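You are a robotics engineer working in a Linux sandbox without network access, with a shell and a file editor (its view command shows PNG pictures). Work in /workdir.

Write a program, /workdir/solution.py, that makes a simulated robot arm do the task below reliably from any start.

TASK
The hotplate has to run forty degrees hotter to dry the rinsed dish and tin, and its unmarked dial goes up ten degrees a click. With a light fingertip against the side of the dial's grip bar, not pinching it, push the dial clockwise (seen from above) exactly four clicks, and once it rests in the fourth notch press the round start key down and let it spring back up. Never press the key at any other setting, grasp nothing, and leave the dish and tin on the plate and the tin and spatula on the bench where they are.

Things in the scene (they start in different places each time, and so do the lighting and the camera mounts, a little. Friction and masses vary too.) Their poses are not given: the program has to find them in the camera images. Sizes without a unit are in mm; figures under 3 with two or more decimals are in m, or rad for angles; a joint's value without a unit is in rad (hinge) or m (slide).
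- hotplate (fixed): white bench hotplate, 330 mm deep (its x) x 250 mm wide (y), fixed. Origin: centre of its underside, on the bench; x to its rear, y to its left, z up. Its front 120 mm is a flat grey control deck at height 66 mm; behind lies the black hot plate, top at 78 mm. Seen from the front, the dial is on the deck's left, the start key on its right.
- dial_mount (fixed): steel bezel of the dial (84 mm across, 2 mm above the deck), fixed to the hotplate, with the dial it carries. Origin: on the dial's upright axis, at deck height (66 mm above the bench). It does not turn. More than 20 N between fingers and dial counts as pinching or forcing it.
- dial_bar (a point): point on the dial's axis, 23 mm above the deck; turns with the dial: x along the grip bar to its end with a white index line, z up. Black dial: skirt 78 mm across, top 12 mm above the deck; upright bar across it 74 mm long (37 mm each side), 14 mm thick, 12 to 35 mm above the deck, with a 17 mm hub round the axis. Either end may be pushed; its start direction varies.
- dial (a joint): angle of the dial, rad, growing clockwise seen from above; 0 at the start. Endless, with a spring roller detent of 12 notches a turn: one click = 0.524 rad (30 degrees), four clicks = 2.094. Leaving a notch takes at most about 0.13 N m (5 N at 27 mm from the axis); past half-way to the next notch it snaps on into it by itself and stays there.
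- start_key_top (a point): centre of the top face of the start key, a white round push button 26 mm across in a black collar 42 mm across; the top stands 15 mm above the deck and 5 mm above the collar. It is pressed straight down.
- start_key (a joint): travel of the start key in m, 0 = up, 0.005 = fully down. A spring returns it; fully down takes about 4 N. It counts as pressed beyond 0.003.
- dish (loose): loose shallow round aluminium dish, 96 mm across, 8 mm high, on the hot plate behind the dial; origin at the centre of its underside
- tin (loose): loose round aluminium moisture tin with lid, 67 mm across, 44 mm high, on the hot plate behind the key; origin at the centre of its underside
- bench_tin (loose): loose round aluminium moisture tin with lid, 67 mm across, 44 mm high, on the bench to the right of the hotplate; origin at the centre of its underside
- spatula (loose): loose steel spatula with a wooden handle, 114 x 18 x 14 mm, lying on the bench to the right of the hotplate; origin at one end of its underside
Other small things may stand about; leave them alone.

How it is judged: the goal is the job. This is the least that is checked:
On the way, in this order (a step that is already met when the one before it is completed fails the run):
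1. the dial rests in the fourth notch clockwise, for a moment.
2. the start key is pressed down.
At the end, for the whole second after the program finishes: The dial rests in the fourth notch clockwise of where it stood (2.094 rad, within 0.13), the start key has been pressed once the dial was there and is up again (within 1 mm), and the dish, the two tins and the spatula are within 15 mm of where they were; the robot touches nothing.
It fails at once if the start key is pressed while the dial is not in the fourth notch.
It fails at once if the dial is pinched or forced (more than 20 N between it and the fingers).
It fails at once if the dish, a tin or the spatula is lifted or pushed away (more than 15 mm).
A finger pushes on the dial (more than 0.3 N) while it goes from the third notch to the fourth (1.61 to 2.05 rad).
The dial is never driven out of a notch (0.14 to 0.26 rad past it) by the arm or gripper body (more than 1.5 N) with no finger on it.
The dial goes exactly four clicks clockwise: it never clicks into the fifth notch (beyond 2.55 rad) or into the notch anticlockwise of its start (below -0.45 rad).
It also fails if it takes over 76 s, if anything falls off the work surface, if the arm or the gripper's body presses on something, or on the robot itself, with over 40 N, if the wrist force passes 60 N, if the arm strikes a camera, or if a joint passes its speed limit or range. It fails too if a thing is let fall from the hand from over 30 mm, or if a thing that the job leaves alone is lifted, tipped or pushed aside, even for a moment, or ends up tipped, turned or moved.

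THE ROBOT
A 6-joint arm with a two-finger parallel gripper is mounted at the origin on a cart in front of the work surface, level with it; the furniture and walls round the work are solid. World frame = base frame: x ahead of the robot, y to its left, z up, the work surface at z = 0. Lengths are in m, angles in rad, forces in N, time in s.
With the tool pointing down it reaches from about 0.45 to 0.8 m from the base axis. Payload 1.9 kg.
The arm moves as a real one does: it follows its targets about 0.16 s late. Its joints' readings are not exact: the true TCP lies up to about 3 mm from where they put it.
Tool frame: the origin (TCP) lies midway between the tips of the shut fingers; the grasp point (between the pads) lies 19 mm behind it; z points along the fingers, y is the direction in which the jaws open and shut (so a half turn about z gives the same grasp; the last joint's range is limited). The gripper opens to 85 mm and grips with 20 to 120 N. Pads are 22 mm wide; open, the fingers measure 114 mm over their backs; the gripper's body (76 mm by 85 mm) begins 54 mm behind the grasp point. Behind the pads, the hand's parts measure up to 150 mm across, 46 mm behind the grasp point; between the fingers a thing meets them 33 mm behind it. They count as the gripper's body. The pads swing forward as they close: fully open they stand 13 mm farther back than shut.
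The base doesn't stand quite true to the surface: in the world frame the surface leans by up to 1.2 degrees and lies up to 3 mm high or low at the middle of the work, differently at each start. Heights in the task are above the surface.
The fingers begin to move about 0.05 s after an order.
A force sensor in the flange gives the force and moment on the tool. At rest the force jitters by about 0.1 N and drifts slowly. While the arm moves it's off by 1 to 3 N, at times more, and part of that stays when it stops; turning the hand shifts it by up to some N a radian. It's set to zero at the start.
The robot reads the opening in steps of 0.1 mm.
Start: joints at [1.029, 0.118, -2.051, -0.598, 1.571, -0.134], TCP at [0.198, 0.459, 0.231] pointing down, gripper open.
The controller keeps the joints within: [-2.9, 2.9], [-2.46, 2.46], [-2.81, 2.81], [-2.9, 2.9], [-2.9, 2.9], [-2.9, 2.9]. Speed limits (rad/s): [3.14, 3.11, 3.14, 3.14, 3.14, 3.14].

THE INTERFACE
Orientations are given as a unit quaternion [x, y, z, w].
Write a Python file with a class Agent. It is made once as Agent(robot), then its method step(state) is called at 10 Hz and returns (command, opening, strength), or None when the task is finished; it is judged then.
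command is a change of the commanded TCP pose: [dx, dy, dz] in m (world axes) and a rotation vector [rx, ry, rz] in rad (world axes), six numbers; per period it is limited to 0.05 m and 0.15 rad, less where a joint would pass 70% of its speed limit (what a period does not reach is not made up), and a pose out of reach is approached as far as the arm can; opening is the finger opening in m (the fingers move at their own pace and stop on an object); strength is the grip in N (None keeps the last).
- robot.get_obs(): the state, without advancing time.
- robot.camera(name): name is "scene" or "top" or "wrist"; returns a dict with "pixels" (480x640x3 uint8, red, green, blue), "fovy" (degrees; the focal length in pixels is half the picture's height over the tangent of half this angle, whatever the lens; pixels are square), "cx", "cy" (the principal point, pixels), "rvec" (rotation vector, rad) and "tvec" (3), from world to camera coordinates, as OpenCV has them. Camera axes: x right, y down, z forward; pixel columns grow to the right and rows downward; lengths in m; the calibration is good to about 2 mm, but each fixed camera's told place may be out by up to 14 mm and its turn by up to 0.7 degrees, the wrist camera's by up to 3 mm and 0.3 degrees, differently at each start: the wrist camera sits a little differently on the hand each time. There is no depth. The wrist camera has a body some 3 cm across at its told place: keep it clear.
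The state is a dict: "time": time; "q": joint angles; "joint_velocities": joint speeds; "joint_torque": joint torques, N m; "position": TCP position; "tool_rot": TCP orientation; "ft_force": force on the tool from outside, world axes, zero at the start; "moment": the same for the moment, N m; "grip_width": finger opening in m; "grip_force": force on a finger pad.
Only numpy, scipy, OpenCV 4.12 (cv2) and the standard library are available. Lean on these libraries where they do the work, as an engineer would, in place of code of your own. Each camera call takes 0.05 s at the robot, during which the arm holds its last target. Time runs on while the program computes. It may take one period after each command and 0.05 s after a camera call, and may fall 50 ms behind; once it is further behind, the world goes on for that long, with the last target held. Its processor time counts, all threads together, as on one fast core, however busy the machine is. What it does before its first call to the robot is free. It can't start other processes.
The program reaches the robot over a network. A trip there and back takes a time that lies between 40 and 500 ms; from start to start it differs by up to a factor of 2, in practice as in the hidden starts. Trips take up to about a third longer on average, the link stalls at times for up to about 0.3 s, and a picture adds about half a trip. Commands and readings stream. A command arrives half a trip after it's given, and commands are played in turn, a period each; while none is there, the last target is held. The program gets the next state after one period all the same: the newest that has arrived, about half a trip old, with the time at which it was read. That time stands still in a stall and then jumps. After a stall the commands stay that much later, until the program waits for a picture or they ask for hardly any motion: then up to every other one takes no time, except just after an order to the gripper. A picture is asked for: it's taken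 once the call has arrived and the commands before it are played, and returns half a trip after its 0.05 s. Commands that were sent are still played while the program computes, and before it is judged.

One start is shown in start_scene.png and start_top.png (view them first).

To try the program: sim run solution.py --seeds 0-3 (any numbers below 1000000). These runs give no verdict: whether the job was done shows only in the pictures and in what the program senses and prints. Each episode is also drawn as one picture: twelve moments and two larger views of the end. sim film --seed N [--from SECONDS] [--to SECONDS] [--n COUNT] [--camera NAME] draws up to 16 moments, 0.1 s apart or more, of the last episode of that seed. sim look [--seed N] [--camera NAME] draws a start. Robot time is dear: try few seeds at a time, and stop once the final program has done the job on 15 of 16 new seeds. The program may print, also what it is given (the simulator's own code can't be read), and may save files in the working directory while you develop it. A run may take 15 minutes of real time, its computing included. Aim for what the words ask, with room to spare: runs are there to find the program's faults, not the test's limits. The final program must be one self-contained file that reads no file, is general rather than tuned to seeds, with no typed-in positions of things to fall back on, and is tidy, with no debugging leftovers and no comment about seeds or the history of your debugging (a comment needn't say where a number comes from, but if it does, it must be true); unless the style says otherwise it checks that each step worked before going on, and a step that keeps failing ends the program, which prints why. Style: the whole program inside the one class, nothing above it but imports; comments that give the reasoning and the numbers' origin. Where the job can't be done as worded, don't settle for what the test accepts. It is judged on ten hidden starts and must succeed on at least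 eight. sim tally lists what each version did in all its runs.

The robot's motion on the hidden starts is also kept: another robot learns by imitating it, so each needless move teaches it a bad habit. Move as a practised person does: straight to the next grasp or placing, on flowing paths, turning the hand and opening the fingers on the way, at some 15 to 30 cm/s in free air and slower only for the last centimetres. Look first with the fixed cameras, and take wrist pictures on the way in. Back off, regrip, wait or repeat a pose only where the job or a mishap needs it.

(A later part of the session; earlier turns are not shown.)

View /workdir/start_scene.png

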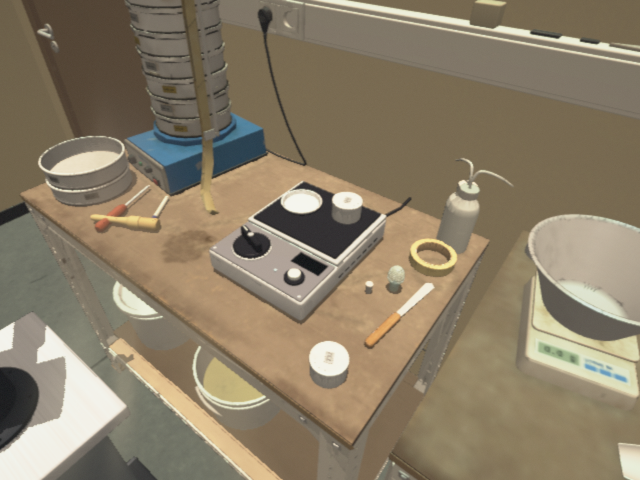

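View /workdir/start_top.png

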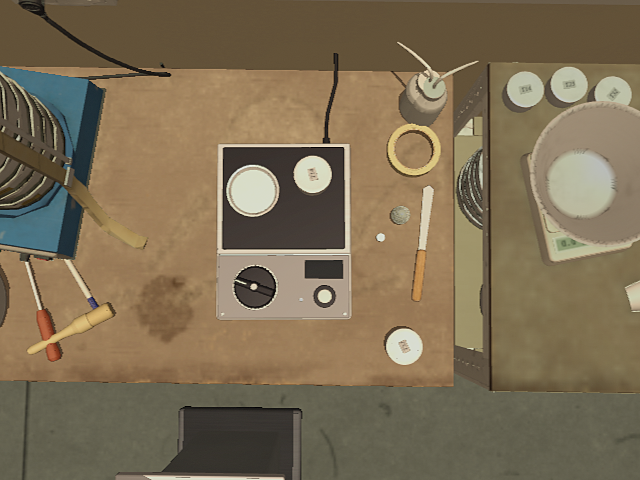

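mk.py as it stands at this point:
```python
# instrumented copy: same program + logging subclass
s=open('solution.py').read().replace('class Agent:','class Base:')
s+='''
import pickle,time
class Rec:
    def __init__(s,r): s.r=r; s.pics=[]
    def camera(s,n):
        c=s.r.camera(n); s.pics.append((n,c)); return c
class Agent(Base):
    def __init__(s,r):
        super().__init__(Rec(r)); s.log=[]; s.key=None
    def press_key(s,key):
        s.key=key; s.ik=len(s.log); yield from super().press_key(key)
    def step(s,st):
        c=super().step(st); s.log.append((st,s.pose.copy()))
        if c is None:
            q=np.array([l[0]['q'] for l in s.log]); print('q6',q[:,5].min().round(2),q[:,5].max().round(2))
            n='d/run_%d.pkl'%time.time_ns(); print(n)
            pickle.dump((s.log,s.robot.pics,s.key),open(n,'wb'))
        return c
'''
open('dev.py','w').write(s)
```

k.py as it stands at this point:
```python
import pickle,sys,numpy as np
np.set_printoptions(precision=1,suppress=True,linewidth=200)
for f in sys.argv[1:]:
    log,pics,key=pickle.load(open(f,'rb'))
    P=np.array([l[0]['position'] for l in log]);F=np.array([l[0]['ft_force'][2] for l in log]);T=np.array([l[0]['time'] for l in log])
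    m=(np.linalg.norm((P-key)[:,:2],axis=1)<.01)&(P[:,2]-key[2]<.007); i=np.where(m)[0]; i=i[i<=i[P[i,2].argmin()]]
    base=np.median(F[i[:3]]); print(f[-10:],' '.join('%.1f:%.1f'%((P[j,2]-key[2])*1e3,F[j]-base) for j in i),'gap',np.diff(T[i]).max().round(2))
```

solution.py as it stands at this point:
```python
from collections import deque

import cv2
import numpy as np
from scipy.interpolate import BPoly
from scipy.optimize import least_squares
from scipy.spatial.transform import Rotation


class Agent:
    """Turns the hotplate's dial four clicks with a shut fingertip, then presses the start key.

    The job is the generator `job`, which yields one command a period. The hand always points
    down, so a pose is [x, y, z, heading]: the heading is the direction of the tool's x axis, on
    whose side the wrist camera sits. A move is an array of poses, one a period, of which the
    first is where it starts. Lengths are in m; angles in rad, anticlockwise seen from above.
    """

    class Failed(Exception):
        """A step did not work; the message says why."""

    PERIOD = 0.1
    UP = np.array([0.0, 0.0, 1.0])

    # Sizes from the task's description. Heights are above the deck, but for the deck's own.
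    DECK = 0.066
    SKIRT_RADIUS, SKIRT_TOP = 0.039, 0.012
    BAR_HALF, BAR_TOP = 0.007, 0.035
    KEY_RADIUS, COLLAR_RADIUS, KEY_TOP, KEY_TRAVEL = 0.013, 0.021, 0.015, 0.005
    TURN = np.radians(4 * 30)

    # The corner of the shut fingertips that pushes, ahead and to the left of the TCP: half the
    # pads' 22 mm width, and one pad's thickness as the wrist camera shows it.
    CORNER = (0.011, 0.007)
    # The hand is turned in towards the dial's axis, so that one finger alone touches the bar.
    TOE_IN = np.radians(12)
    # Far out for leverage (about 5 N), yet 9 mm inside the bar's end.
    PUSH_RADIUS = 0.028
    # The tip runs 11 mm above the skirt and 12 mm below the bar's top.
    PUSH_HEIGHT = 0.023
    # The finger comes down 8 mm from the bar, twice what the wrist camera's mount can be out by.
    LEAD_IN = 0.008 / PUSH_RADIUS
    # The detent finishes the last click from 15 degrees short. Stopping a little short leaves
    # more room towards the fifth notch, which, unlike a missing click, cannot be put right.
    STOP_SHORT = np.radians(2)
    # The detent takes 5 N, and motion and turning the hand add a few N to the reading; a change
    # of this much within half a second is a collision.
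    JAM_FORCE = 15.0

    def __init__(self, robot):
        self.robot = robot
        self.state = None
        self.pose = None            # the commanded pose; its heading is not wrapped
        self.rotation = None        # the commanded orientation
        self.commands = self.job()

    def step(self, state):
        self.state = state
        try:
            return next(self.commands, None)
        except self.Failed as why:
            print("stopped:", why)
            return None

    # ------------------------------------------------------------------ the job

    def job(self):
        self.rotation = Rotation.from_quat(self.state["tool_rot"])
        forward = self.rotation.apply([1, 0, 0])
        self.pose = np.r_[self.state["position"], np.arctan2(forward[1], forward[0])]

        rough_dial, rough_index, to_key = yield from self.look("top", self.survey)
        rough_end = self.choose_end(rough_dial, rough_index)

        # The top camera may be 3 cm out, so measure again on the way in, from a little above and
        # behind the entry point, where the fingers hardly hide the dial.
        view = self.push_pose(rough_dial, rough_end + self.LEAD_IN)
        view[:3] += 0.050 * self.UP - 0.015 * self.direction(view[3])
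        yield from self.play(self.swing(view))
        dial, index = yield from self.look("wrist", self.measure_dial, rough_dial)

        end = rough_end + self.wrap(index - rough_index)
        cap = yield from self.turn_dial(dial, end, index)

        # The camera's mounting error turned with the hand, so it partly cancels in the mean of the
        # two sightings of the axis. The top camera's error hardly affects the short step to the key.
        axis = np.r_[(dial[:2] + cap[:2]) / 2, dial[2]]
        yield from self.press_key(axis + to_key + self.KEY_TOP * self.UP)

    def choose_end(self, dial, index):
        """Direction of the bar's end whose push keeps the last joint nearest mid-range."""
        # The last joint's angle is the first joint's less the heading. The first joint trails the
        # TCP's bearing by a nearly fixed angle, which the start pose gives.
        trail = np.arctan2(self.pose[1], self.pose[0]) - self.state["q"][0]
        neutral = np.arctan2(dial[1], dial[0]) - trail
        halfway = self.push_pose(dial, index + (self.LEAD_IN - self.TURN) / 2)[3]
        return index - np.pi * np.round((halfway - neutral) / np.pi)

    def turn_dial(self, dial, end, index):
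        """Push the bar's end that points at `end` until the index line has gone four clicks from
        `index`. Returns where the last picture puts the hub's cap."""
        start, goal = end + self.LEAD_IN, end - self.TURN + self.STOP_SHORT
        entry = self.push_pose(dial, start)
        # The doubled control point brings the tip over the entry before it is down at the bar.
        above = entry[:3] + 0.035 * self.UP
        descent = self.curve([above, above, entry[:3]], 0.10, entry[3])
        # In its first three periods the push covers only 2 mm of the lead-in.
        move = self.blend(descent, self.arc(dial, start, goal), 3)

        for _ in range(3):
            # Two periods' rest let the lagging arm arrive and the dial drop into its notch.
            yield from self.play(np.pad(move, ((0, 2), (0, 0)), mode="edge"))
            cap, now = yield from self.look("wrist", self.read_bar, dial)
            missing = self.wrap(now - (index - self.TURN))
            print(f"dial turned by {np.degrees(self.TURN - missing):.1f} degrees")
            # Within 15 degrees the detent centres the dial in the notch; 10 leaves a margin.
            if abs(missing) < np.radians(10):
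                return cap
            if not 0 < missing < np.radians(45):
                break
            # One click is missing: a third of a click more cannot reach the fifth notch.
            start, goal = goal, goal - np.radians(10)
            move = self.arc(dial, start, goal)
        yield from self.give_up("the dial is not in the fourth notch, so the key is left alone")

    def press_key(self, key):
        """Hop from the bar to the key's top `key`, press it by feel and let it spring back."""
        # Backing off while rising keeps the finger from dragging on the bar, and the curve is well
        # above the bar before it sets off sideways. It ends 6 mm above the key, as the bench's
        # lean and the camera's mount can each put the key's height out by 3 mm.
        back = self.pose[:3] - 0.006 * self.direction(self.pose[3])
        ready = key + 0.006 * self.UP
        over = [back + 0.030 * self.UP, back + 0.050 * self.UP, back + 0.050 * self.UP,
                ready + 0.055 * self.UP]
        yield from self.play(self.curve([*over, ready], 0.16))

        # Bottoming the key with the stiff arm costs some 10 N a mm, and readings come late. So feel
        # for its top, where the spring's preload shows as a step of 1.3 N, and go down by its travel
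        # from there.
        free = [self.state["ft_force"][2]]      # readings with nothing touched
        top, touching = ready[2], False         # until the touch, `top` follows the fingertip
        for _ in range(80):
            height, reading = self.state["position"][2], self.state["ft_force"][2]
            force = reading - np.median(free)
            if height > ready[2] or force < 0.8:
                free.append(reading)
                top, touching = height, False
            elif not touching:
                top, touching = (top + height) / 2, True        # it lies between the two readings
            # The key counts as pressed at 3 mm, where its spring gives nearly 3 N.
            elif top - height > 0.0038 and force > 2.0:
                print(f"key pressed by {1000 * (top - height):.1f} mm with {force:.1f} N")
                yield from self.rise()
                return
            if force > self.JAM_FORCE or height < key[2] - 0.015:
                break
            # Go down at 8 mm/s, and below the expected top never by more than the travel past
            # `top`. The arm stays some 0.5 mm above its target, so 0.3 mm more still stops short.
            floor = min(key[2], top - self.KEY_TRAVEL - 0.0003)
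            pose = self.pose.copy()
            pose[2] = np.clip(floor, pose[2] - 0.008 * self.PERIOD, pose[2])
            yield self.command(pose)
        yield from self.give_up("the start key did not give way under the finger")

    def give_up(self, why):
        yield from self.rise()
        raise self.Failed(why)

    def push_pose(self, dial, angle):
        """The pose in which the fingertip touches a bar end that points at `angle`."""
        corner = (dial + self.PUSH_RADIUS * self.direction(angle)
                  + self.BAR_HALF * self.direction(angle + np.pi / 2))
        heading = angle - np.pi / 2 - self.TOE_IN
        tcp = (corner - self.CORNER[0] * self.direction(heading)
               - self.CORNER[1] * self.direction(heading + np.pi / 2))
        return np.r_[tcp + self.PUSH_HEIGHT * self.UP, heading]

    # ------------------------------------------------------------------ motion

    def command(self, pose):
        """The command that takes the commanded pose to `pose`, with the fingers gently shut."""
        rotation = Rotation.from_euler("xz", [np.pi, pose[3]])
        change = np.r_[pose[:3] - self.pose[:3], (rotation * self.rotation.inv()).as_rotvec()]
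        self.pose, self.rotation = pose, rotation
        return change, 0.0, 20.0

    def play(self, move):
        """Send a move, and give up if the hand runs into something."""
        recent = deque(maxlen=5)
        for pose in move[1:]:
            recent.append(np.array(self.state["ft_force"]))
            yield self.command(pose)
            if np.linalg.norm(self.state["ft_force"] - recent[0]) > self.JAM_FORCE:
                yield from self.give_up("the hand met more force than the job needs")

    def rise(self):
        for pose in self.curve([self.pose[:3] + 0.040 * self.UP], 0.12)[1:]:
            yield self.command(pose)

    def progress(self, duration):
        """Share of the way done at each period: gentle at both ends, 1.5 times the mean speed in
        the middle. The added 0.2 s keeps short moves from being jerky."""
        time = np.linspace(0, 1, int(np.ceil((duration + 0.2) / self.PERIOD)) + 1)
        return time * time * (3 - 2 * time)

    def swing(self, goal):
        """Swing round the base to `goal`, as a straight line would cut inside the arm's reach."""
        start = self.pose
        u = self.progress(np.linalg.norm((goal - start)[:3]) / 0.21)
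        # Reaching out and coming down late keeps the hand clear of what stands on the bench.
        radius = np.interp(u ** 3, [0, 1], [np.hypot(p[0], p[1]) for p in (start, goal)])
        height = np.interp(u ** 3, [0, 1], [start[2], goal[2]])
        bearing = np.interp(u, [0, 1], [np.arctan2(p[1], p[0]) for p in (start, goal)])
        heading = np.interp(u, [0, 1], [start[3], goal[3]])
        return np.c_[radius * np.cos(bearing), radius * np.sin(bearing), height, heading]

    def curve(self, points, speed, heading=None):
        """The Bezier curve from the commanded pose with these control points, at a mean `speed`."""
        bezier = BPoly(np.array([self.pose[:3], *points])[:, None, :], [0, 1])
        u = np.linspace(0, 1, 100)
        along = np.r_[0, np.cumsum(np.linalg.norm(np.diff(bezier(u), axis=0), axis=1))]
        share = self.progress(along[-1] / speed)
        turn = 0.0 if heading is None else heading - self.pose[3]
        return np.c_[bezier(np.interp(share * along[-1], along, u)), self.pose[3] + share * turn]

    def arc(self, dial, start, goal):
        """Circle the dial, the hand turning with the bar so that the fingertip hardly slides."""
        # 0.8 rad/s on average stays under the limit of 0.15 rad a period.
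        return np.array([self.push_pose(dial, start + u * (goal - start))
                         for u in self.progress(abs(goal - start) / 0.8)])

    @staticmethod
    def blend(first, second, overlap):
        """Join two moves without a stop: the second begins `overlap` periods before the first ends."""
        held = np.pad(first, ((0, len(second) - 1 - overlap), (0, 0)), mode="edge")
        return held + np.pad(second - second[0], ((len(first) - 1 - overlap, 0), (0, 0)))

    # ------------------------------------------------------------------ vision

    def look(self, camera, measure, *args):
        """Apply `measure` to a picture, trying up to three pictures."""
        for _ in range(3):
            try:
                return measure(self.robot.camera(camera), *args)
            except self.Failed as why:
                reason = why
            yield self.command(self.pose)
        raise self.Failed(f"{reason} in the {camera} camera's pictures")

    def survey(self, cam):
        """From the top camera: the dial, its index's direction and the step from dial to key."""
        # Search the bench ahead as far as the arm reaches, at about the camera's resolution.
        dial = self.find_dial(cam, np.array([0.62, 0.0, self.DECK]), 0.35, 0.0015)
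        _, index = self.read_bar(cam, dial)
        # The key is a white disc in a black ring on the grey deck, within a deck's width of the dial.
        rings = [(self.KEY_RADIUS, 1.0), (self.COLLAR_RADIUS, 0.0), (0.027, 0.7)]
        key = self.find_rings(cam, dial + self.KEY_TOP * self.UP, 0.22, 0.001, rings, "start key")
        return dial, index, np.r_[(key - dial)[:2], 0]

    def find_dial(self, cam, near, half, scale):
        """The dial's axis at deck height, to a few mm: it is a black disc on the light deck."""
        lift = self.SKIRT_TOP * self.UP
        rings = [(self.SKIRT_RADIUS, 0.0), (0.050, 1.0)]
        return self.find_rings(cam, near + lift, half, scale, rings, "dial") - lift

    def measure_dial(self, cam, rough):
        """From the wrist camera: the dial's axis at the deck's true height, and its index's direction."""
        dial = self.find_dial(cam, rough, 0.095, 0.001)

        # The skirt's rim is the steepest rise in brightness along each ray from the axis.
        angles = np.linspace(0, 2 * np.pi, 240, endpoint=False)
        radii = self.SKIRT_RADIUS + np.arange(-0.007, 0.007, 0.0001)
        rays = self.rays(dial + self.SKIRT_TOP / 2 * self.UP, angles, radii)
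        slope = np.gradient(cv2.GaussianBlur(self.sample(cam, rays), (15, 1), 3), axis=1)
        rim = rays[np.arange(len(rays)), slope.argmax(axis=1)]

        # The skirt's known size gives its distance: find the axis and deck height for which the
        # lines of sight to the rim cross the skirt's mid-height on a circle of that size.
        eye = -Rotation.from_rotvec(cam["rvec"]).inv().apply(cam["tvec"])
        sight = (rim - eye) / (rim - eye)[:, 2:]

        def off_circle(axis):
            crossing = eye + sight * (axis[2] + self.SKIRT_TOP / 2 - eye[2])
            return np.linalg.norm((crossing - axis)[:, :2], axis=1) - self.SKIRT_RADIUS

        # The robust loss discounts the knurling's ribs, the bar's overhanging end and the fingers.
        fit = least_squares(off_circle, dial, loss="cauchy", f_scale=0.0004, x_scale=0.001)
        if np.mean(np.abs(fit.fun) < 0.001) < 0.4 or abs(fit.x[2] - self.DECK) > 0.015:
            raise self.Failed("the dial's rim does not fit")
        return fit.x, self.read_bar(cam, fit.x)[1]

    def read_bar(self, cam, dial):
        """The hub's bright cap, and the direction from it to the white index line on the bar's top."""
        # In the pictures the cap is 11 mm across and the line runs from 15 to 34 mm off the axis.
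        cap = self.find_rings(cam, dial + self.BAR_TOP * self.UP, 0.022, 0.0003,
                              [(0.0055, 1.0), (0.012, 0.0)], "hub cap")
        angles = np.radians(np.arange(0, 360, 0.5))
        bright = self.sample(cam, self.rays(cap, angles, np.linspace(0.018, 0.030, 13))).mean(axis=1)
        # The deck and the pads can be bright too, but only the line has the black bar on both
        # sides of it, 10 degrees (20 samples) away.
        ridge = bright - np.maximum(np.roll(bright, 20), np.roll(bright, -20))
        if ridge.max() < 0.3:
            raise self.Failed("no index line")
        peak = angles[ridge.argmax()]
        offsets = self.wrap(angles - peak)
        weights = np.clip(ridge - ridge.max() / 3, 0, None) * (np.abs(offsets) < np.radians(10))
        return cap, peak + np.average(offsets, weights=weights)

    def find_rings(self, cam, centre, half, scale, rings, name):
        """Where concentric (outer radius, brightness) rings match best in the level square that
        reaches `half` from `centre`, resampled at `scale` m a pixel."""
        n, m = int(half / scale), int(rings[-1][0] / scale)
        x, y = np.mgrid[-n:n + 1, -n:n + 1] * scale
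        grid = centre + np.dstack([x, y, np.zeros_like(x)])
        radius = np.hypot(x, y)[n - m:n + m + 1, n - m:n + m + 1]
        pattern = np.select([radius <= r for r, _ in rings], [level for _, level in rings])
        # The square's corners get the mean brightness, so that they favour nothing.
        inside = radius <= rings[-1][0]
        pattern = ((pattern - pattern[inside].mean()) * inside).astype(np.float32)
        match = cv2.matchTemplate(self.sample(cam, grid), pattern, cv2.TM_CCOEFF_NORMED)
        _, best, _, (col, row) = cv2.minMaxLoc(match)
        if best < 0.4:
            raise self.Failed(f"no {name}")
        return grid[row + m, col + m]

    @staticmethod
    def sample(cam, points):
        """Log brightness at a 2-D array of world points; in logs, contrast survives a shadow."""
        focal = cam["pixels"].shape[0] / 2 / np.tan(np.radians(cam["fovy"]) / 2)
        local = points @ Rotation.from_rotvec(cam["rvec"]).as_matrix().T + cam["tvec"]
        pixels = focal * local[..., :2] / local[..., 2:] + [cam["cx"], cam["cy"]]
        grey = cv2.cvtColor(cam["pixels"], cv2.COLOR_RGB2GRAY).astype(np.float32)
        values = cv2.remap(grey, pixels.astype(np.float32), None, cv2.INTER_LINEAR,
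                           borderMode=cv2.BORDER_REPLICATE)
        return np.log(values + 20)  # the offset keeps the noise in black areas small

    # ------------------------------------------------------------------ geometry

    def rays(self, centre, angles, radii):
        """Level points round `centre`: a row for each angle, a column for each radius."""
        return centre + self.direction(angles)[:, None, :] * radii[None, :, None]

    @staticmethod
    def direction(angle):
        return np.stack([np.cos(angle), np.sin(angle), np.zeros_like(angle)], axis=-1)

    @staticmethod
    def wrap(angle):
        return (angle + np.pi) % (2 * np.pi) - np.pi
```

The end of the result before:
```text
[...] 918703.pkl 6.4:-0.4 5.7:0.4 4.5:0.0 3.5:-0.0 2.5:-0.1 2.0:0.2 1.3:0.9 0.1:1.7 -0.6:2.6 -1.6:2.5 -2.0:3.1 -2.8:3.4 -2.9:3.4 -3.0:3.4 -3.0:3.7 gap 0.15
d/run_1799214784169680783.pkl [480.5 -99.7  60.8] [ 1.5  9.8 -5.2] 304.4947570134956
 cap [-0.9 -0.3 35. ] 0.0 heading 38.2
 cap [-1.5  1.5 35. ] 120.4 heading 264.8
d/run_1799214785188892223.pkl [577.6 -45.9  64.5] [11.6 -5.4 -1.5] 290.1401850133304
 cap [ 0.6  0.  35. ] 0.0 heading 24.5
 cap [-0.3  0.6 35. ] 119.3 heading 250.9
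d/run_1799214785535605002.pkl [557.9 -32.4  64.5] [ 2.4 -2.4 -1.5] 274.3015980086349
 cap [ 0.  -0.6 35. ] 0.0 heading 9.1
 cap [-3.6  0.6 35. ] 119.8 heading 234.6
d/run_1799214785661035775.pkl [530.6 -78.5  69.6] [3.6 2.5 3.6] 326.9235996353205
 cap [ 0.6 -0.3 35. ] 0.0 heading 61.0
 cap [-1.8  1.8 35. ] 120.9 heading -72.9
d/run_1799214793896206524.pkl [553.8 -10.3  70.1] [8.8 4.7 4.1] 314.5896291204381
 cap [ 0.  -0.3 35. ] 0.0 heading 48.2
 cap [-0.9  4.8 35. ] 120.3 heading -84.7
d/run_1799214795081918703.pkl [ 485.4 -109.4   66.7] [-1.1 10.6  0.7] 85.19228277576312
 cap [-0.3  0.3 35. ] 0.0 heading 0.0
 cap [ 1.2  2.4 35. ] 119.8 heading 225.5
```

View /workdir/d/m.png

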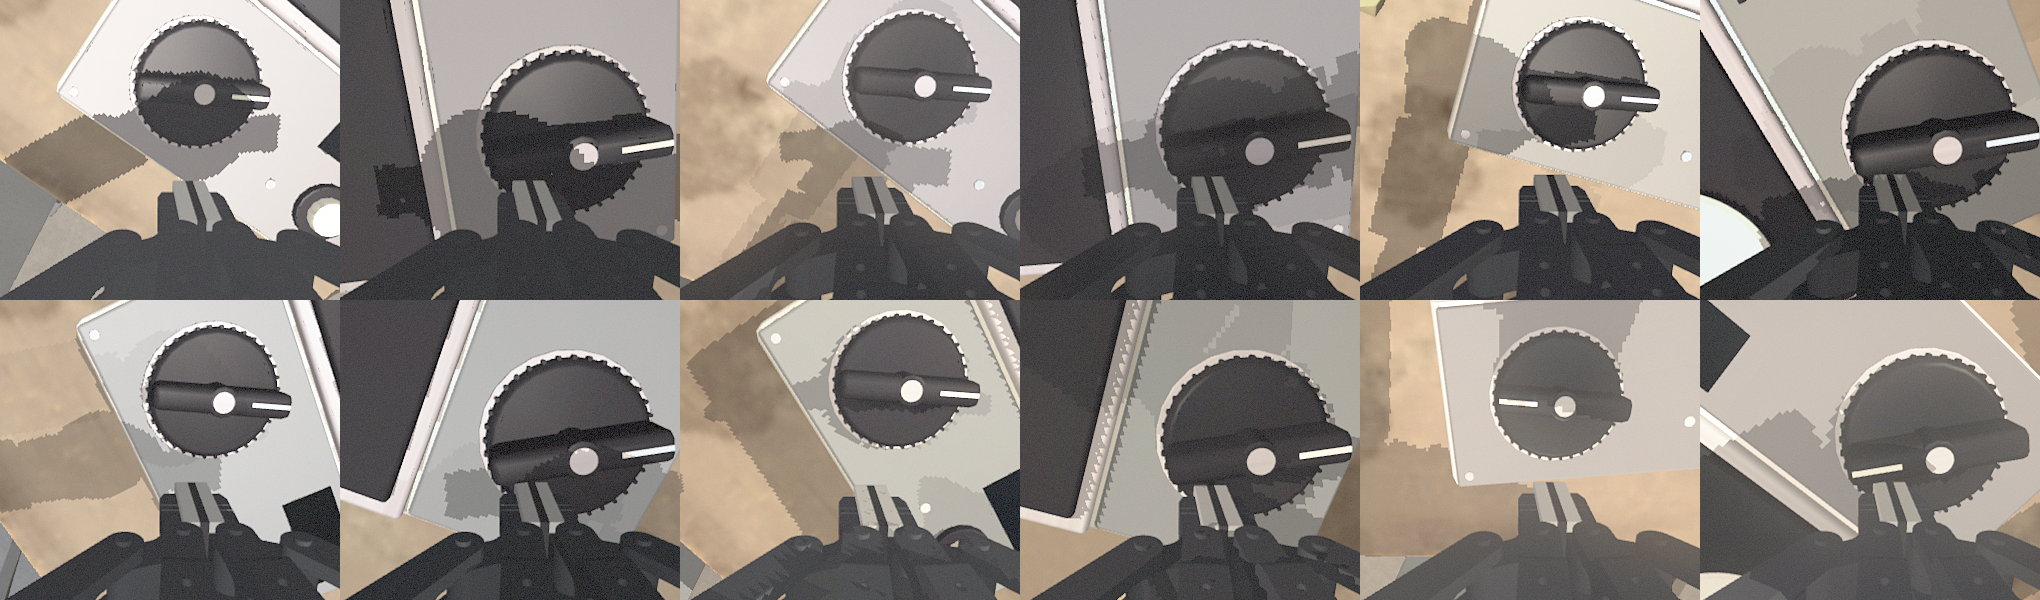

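```bash
cd /workdir; python3 - <<'E'
s=open('solution.py').read()
s=s.replace('''It ends 6 mm above the key, as the bench's
        # lean and the camera's mount can each put the key's height out by 3 mm.''','''It ends 9 mm above the key, as the bench's
        # lean, the camera's mount and the joints' readings can each put its height out by 3 mm.''')
s=s.replace("ready = key + 0.006 * self.UP","ready = key + 0.009 * self.UP")
s=s.replace('''            # Go down at 8 mm/s, and below the expected top never by more than the travel past
            # `top`. The arm stays some 0.5 mm above its target, so 0.3 mm more still stops short.
            floor = min(key[2], top - self.KEY_TRAVEL - 0.0003)
''','''            # Go down at 8 mm/s, but never by more than the key's travel past where its top can be.
            # The arm stays some 0.5 mm above its target, so 0.3 mm more does not bottom the key.
            floor = min(top, ready[2]) - self.KEY_TRAVEL - 0.0003
''')
s=s.replace("ready + 0.055 * self.UP","ready + 0.050 * self.UP")
open('solution.py','w').write(s)
E
mv d/run_* old; python3 mk.py; sim run dev.py --seeds 134,147,103; python3 k.py d/run_*
```

```text
seed 134: ran (14.12 s)
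  peaks (forces smoothed over 0.04 s; joint_speed as a share of its limit): {'wrist_N': 5.77, 'joint_speed': 0.36}
  printed:
    dial turned by 119.3 degrees
    key pressed by 4.0 mm with 2.9 N
    q6 -2.64 -0.13
    d/run_1799214831259160117.pkl
seed 147: ran (13.49 s)
  peaks (forces smoothed over 0.04 s; joint_speed as a share of its limit): {'wrist_N': 5.48, 'joint_speed': 0.36}
  printed:
    dial turned by 119.0 degrees
    key pressed by 4.2 mm with 3.4 N
    q6 -2.53 -0.08
    d/run_1799214829021189580.pkl
seed 103: ran (13.87 s)
  peaks (forces smoothed over 0.04 s; joint_speed as a share of its limit): {'wrist_N': 5.71, 'joint_speed': 0.36}
  printed:
    dial turned by 119.4 degrees
    key pressed by 4.0 mm with 3.3 N
    q6 -2.74 -0.13
    d/run_1799214830164717552.pkl
seed 103 drawn, picture: /workdir/pics/film_19_103.png
seed 134 drawn, picture: /workdir/pics/film_19_134.png
seed 147 drawn, picture: /workdir/pics/film_19_147.png
3 run
189580.pkl 6.9:-0.2 6.2:0.0 5.7:0.0 4.8:-0.0 3.9:0.8 3.4:1.1 2.7:1.3 1.9:1.6 1.3:2.3 0.7:2.6 0.2:3.1 -0.0:3.3 -0.1:3.4 gap 0.12
717552.pkl 6.9:0.0 6.2:-0.0 5.3:0.2 4.6:-0.1 4.0:0.2 3.3:0.0 2.5:0.5 1.4:0.2 0.5:1.5 -0.3:1.8 -1.0:2.5 -1.8:2.5 -2.6:3.0 -3.1:3.4 -3.3:3.4 -3.5:3.6 -3.5:3.6 gap 0.12
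160117.pkl 6.5:0.1 5.8:0.0 5.1:-0.0 4.4:0.1 3.7:-0.1 2.9:-0.2 1.9:-0.1 1.5:1.3 0.6:1.9 -0.3:2.1 -1.3:2.5 -2.0:3.0 -2.3:2.9 -2.6:3.5 -2.7:3.5 -2.8:3.5 -2.8:3.6 gap 0.16
```

```bash
cd /workdir; sim run solution.py --seeds 5000-5007 | grep -v drawn
```

```text
seed 5000: ran (12.96 s)
  peaks (forces smoothed over 0.04 s; joint_speed as a share of its limit): {'wrist_N': 5.61, 'joint_speed': 0.35}
  printed:
    dial turned by 120.2 degrees
    key pressed by 4.3 mm with 3.1 N
seed 5001: ran (13.28 s)
  peaks (forces smoothed over 0.04 s; joint_speed as a share of its limit): {'wrist_N': 6.7, 'joint_speed': 0.37}
  printed:
    dial turned by 119.4 degrees
    key pressed by 4.1 mm with 2.9 N
seed 5002: ran (13.41 s)
  peaks (forces smoothed over 0.04 s; joint_speed as a share of its limit): {'wrist_N': 6.72, 'joint_speed': 0.36}
  printed:
    dial turned by 121.1 degrees
    key pressed by 4.3 mm with 3.5 N
seed 5003: ran (13.76 s)
  peaks (forces smoothed over 0.04 s; joint_speed as a share of its limit): {'wrist_N': 5.38, 'joint_speed': 0.37}
  printed:
    dial turned by 119.5 degrees
    key pressed by 4.2 mm with 3.2 N
seed 5004: ran (13.68 s)
  peaks (forces smoothed over 0.04 s; joint_speed as a share of its limit): {'wrist_N': 5.31, 'joint_speed': 0.37}
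  printed:
    dial turned by 119.6 degrees
    key pressed by 4.1 mm with 3.7 N
seed 5005: ran (14.0 s)
  peaks (forces smoothed over 0.04 s; joint_speed as a share of its limit): {'wrist_N': 5.67, 'joint_speed': 0.36}
  printed:
    dial turned by 119.1 degrees
    key pressed by 4.2 mm with 3.3 N
seed 5006: ran (13.77 s)
  peaks (forces smoothed over 0.04 s; joint_speed as a share of its limit): {'wrist_N': 6.14, 'joint_speed': 0.37}
  printed:
    dial turned by 119.7 degrees
    key pressed by 4.1 mm with 3.1 N
seed 5007: ran (13.44 s)
  peaks (forces smoothed over 0.04 s; joint_speed as a share of its limit): {'wrist_N': 7.26, 'joint_speed': 0.34}
  printed:
    dial turned by 120.0 degrees
    key pressed by 4.1 mm with 3.1 N
8 run
```

```bash
cd /workdir; sim run solution.py --seeds 5008-5015 | grep -v drawn; sim film --seed 5007 --from 2.0 --to 13.2 --n 16 --camera scene; python3 - <<'E'
import cv2,glob,numpy as np
T=[]
for s in range(5000,5016):
    im=cv2.imread(glob.glob('pics/film_*_%d.png'%s)[0])
    a=cv2.resize(im[50:190,80:260],(324,252)); b=cv2.resize(im[500:640,980:1160],(324,252)); T.append(np.hstack([a,b,cv2.resize(im[760:1040,770:1060],(260,252))]))
cv2.imwrite('d/m.png',np.vstack([np.hstack(T[i:i+2]) for i in range(0,16,2)]))
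E
sim tally; ls pics/part*
```

View /workdir/d/m.png

```text
seed 5008: ran (14.09 s)
  peaks (forces smoothed over 0.04 s; joint_speed as a share of its limit): {'wrist_N': 5.91, 'joint_speed': 0.37}
  printed:
    dial turned by 119.7 degrees
    key pressed by 4.3 mm with 3.3 N
seed 5009: ran (13.06 s)
  peaks (forces smoothed over 0.04 s; joint_speed as a share of its limit): {'wrist_N': 6.01, 'joint_speed': 0.34}
  printed:
    dial turned by 120.4 degrees
    key pressed by 4.3 mm with 3.5 N
seed 5010: ran (13.29 s)
  peaks (forces smoothed over 0.04 s; joint_speed as a share of its limit): {'wrist_N': 6.29, 'joint_speed': 0.36}
  printed:
    dial turned by 120.8 degrees
    key pressed by 4.3 mm with 3.7 N
seed 5011: ran (13.58 s)
  peaks (forces smoothed over 0.04 s; joint_speed as a share of its limit): {'wrist_N': 5.21, 'joint_speed': 0.37}
  printed:
    dial turned by 119.6 degrees
    key pressed by 4.2 mm with 3.3 N
seed 5012: ran (12.92 s)
  peaks (forces smoothed over 0.04 s; joint_speed as a share of its limit): {'wrist_N': 5.22, 'joint_speed': 0.36}
  printed:
    dial turned by 119.9 degrees
    key pressed by 4.3 mm with 3.7 N
seed 5013: ran (14.11 s)
  peaks (forces smoothed over 0.04 s; joint_speed as a share of its limit): {'wrist_N': 5.62, 'joint_speed': 0.36}
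  printed:
    dial turned by 118.3 degrees
    key pressed by 4.2 mm with 3.4 N
seed 5014: ran (13.8 s)
  peaks (forces smoothed over 0.04 s; joint_speed as a share of its limit): {'wrist_N': 5.58, 'joint_speed': 0.36}
  printed:
    dial turned by 119.8 degrees
    key pressed by 4.3 mm with 3.9 N
seed 5015: ran (14.61 s)
  peaks (forces smoothed over 0.04 s; joint_speed as a share of its limit): {'wrist_N': 5.14, 'joint_speed': 0.37}
  printed:
    dial turned by 119.3 degrees
    key pressed by 4.1 mm with 3.1 N
8 run
picture: /workdir/pics/part_1_5007.png
version 1, probe.py: 2 runs, on seeds 0-1; peak wrist force 0 N, highest fall 0 mm, largest shift of a thing to be left alone 0 mm
version 2, probe.py: 2 runs, on seeds 0-1; peak wrist force 0 N, highest fall 0 mm, largest shift of a thing to be left alone 0 mm
version 3, solution.py: 2 runs, on seeds 0-1; peak wrist force 37 N, highest fall 0 mm, largest shift of a thing to be left alone 0 mm
version 4, dev.py: 4 runs, on seeds 2-3,100,115; peak wrist force 8 N, highest fall 0 mm, largest shift of a thing to be left alone 0 mm
version 5, dev.py: 6 runs, on seeds 3-6,111,141; peak wrist force 6 N, highest fall 0 mm, largest shift of a thing to be left alone 0 mm
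version 6, dev.py: 3 runs, on seeds 103,134,147; peak wrist force 6 N, highest fall 0 mm, largest shift of a thing to be left alone 0 mm
version 7, solution.py as it stands: 16 runs, on seeds 5000-5015; peak wrist force 7 N, highest fall 0 mm, largest shift of a thing to be left alone 0 mm
pics/part_0_3.png
pics/part_1_5007.png
```

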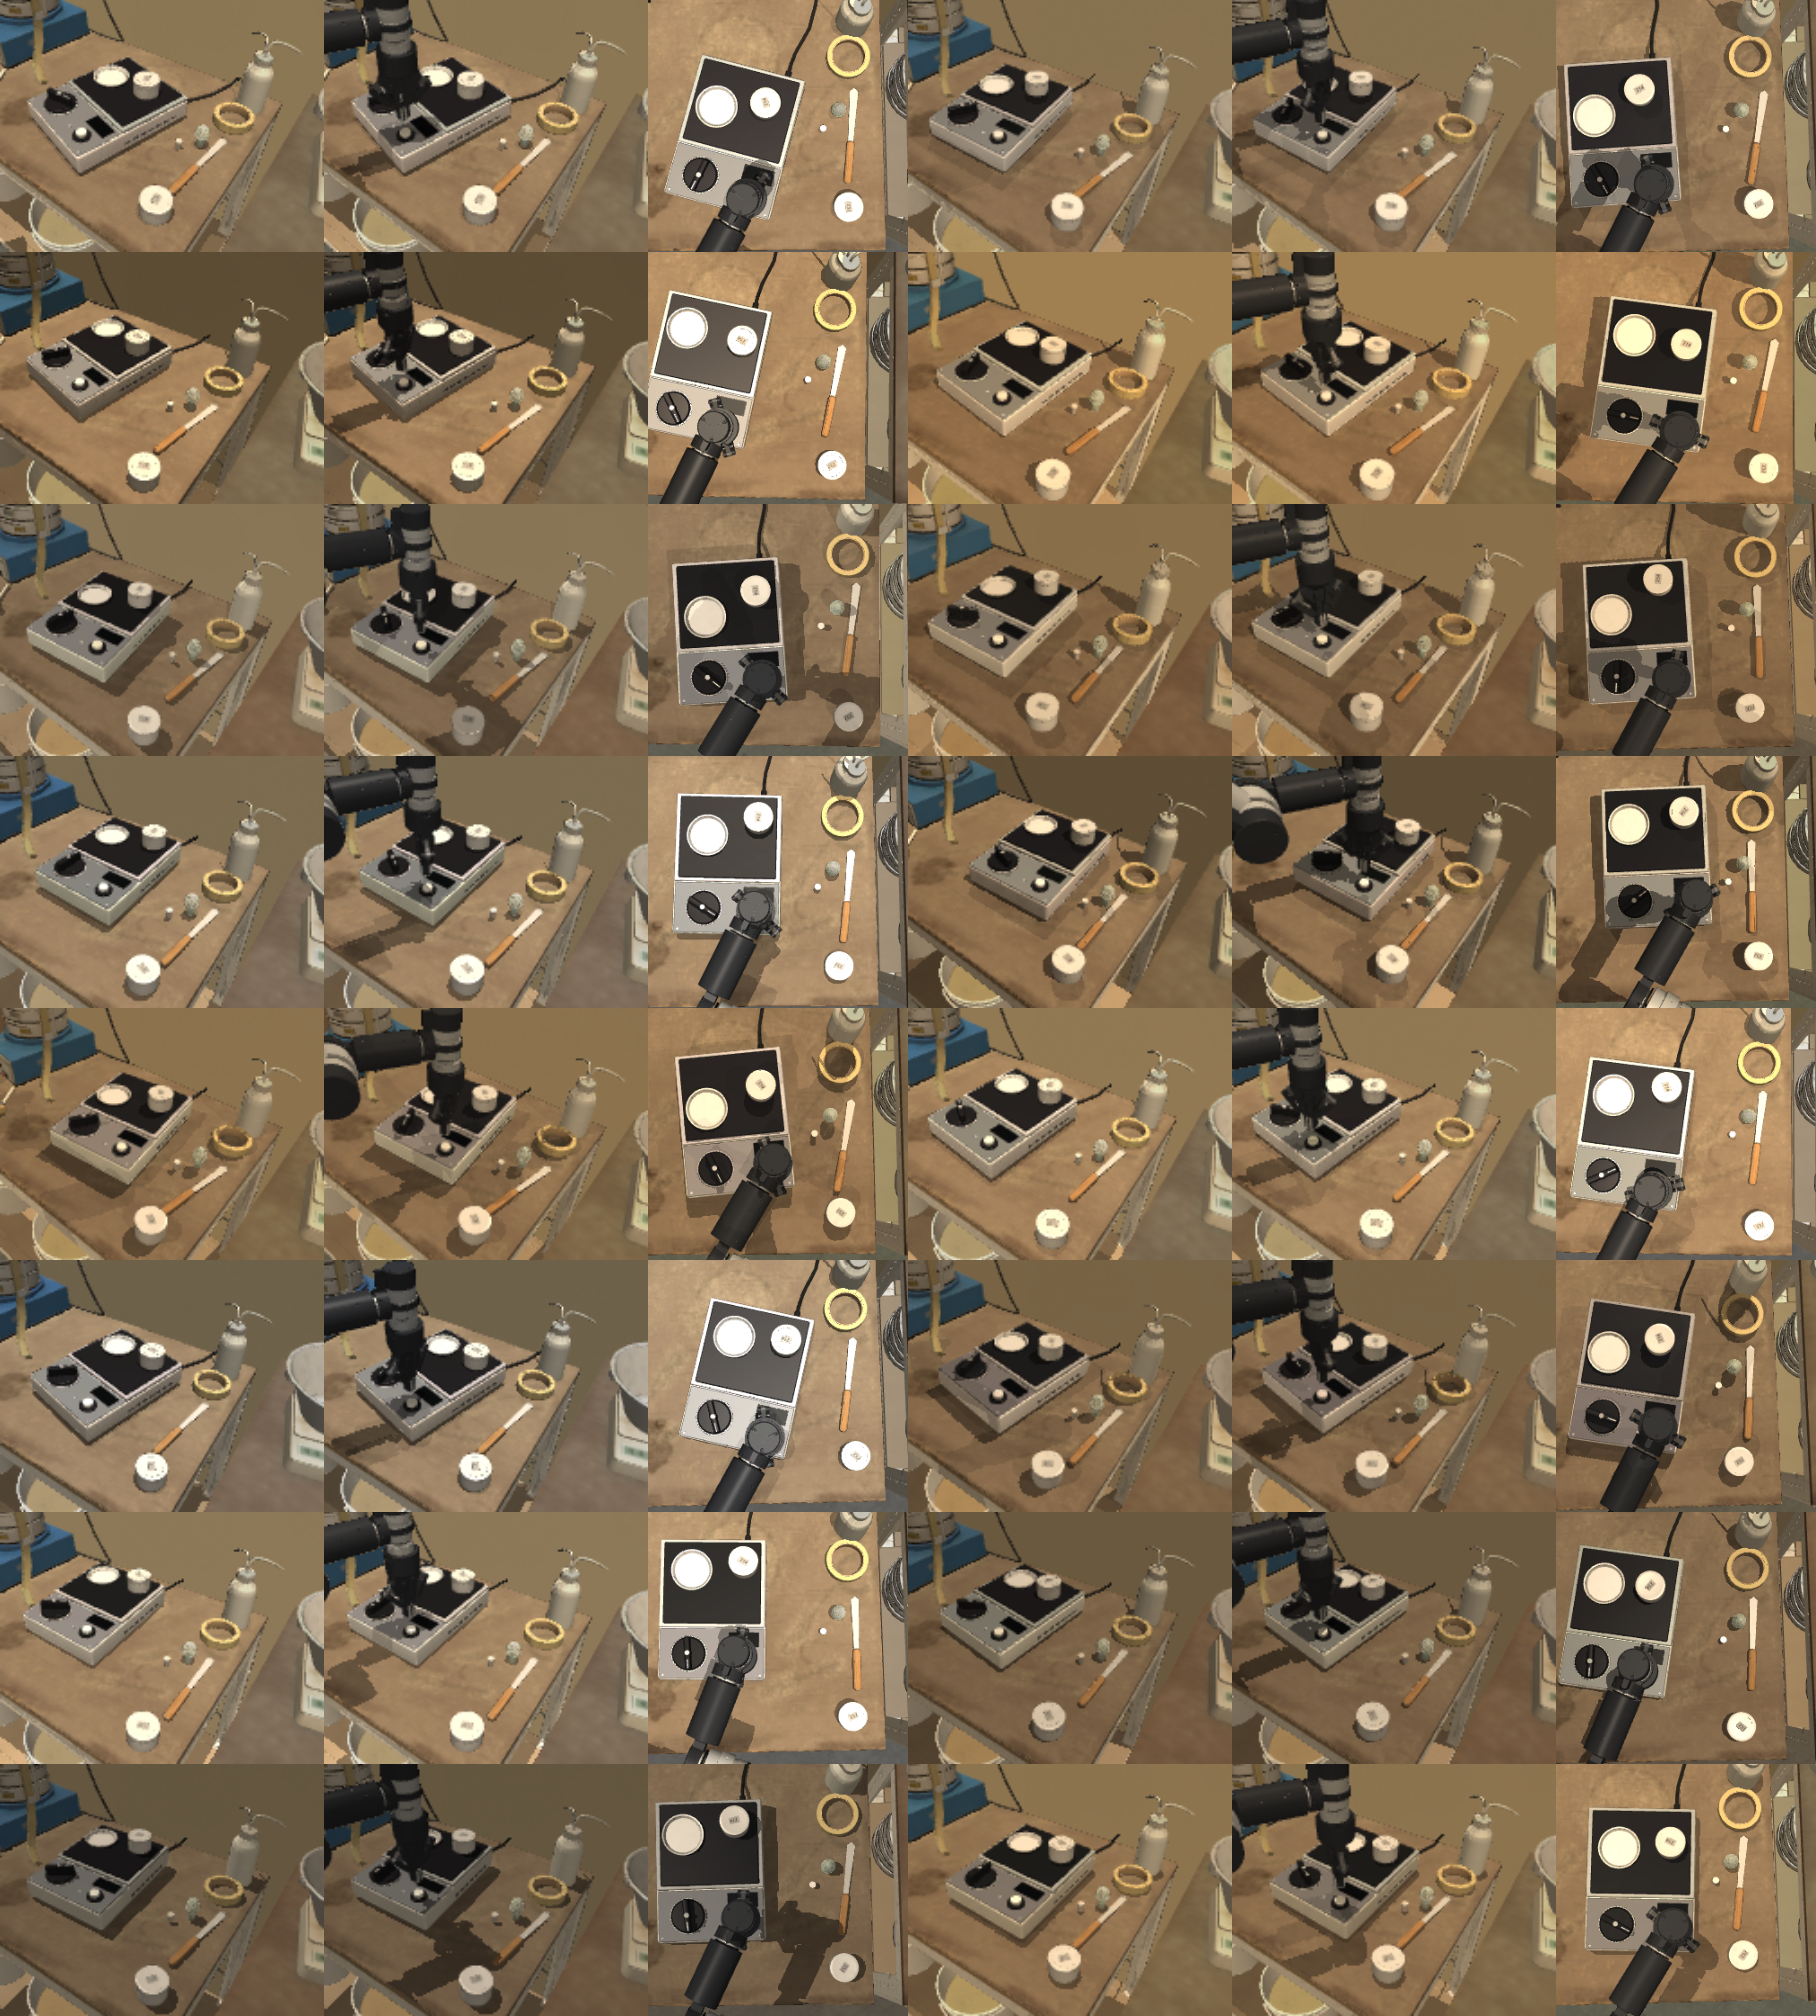

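```bash
cd /workdir; cat > e.py <<'E'
import cv2,glob,pickle,subprocess,numpy as np
from solution import Agent
a=Agent(None); top=pickle.load(open(sorted(glob.glob('d/probe*'))[0],'rb'))[1][0][1]
for s in range(5000,5016):
    p=subprocess.check_output(['sim','look','--seed',str(s),'--camera','top'],text=True).split()[1]
    top['pixels']=cv2.imread(p)[...,::-1].copy(); D,b,_=a.survey(top)
    top['pixels']=cv2.resize(cv2.imread(glob.glob('pics/film_*_%d.png'%s)[0])[675:1125,600:],(640,480),interpolation=cv2.INTER_CUBIC)[...,::-1].copy()
    try: print(s,round(np.degrees(b-a.read_bar(top,D)[1])%360,1))
    except a.Failed as e: print(s,e)
E
python3 e.py; rm -f dev.py probe.py; sed -n 110,175p solution.py
```

View /workdir/pics/part_1_5007.png

```text
5000 no hub cap
5001 no hub cap
5002 no hub cap
5003 no hub cap
5004 no hub cap
5005 no hub cap
5006 no hub cap
5007 no hub cap
5008 no hub cap
5009 no hub cap
5010 no hub cap
5011 no hub cap
5012 no hub cap
5013 no hub cap
5014 no hub cap
5015 no hub cap
        for _ in range(3):
            # Two periods' rest let the lagging arm arrive and the dial drop into its notch.
            yield from self.play(np.pad(move, ((0, 2), (0, 0)), mode="edge"))
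            cap, now = yield from self.look("wrist", self.read_bar, dial)
            missing = self.wrap(now - (index - self.TURN))
            print(f"dial turned by {np.degrees(self.TURN - missing):.1f} degrees")
            # Within 15 degrees the detent centres the dial in the notch; 10 leaves a margin.
            if abs(missing) < np.radians(10):
                return cap
            if not 0 < missing < np.radians(45):
                break
            # One click is missing: a third of a click more cannot reach the fifth notch.
            start, goal = goal, goal - np.radians(10)
            move = self.arc(dial, start, goal)
        yield from self.give_up("the dial is not in the fourth notch, so the key is left alone")

    def press_key(self, key):
        """Hop from the bar to the key's top `key`, press it by feel and let it spring back."""
        # Backing off while rising keeps the finger from dragging on the bar, and the curve is well
        # above the bar before it sets off sideways. It ends 9 mm above the key, as the bench's
        # lean, the camera's mount and the joints' readings can each put its height out by 3 mm.
        back = self.pose[:3] - 0.006 * self.direction(self.pose[3])
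        ready = key + 0.009 * self.UP
        over = [back + 0.030 * self.UP, back + 0.050 * self.UP, back + 0.050 * self.UP,
                ready + 0.050 * self.UP]
        yield from self.play(self.curve([*over, ready], 0.16))

        # Bottoming the key with the stiff arm costs some 10 N a mm, and readings come late. So feel
        # for its top, where the spring's preload shows as a step of 1.3 N, and go down by its travel
        # from there.
        free = [self.state["ft_force"][2]]      # readings with nothing touched
        top, touching = ready[2], False         # until the touch, `top` follows the fingertip
        for _ in range(80):
            height, reading = self.state["position"][2], self.state["ft_force"][2]
            force = reading - np.median(free)
            if height > ready[2] or force < 0.8:
                free.append(reading)
                top, touching = height, False
            elif not touching:
                top, touching = (top + height) / 2, True        # it lies between the two readings
            # The key counts as pressed at 3 mm, where its spring gives nearly 3 N.
            elif top - height > 0.0038 and force > 2.0:
                print(f"key pressed by {1000 * (top - height):.1f} mm with {force:.1f} N")
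                yield from self.rise()
                return
            if force > self.JAM_FORCE or height < key[2] - 0.015:
                break
            # Go down at 8 mm/s, but never by more than the key's travel past where its top can be.
            # The arm stays some 0.5 mm above its target, so 0.3 mm more does not bottom the key.
            floor = min(top, ready[2]) - self.KEY_TRAVEL - 0.0003
            pose = self.pose.copy()
            pose[2] = np.clip(floor, pose[2] - 0.008 * self.PERIOD, pose[2])
            yield self.command(pose)
        yield from self.give_up("the start key did not give way under the finger")

    def give_up(self, why):
        yield from self.rise()
        raise self.Failed(why)

    def push_pose(self, dial, angle):
        """The pose in which the fingertip touches a bar end that points at `angle`."""
        corner = (dial + self.PUSH_RADIUS * self.direction(angle)
                  + self.BAR_HALF * self.direction(angle + np.pi / 2))
        heading = angle - np.pi / 2 - self.TOE_IN
        tcp = (corner - self.CORNER[0] * self.direction(heading)
               - self.CORNER[1] * self.direction(heading + np.pi / 2))
```

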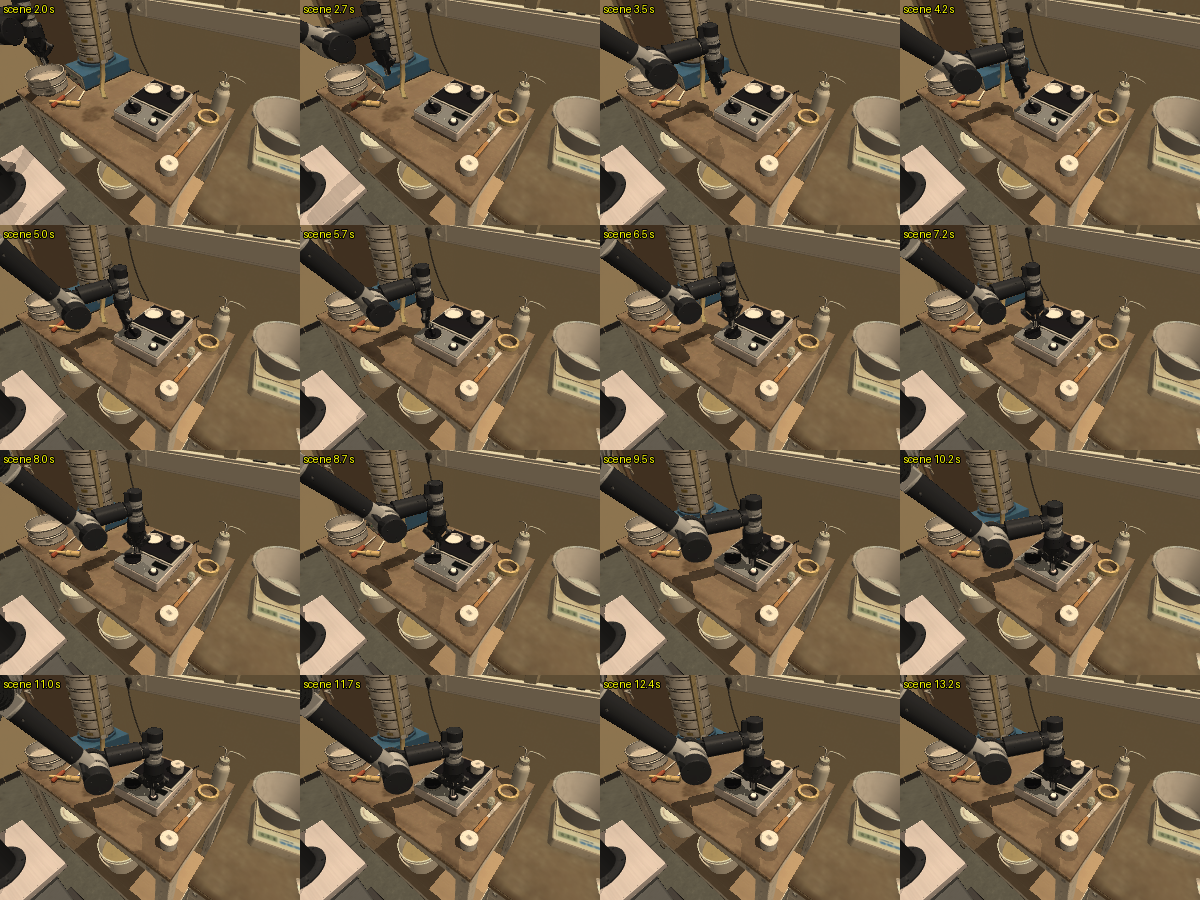

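```bash
cd /workdir; sed -i 's/a.read_bar(top,D)\[1\]/a.read_bar(top,a.find_dial(top,D,0.09,0.0015))[1]/' e.py; python3 e.py; sim tally | tail -1
```

```text
5000 119.3
5001 119.1
5002 118.9
5003 119.8
5004 120.6
5005 119.7
5006 120.1
5007 119.4
5008 119.5
5009 120.6
5010 118.9
5011 119.6
5012 119.9
5013 120.5
5014 121.6
5015 120.7
version 7, solution.py as it stands: 16 runs, on seeds 5000-5015; peak wrist force 7 N, highest fall 0 mm, largest shift of a thing to be left alone 0 mm
```

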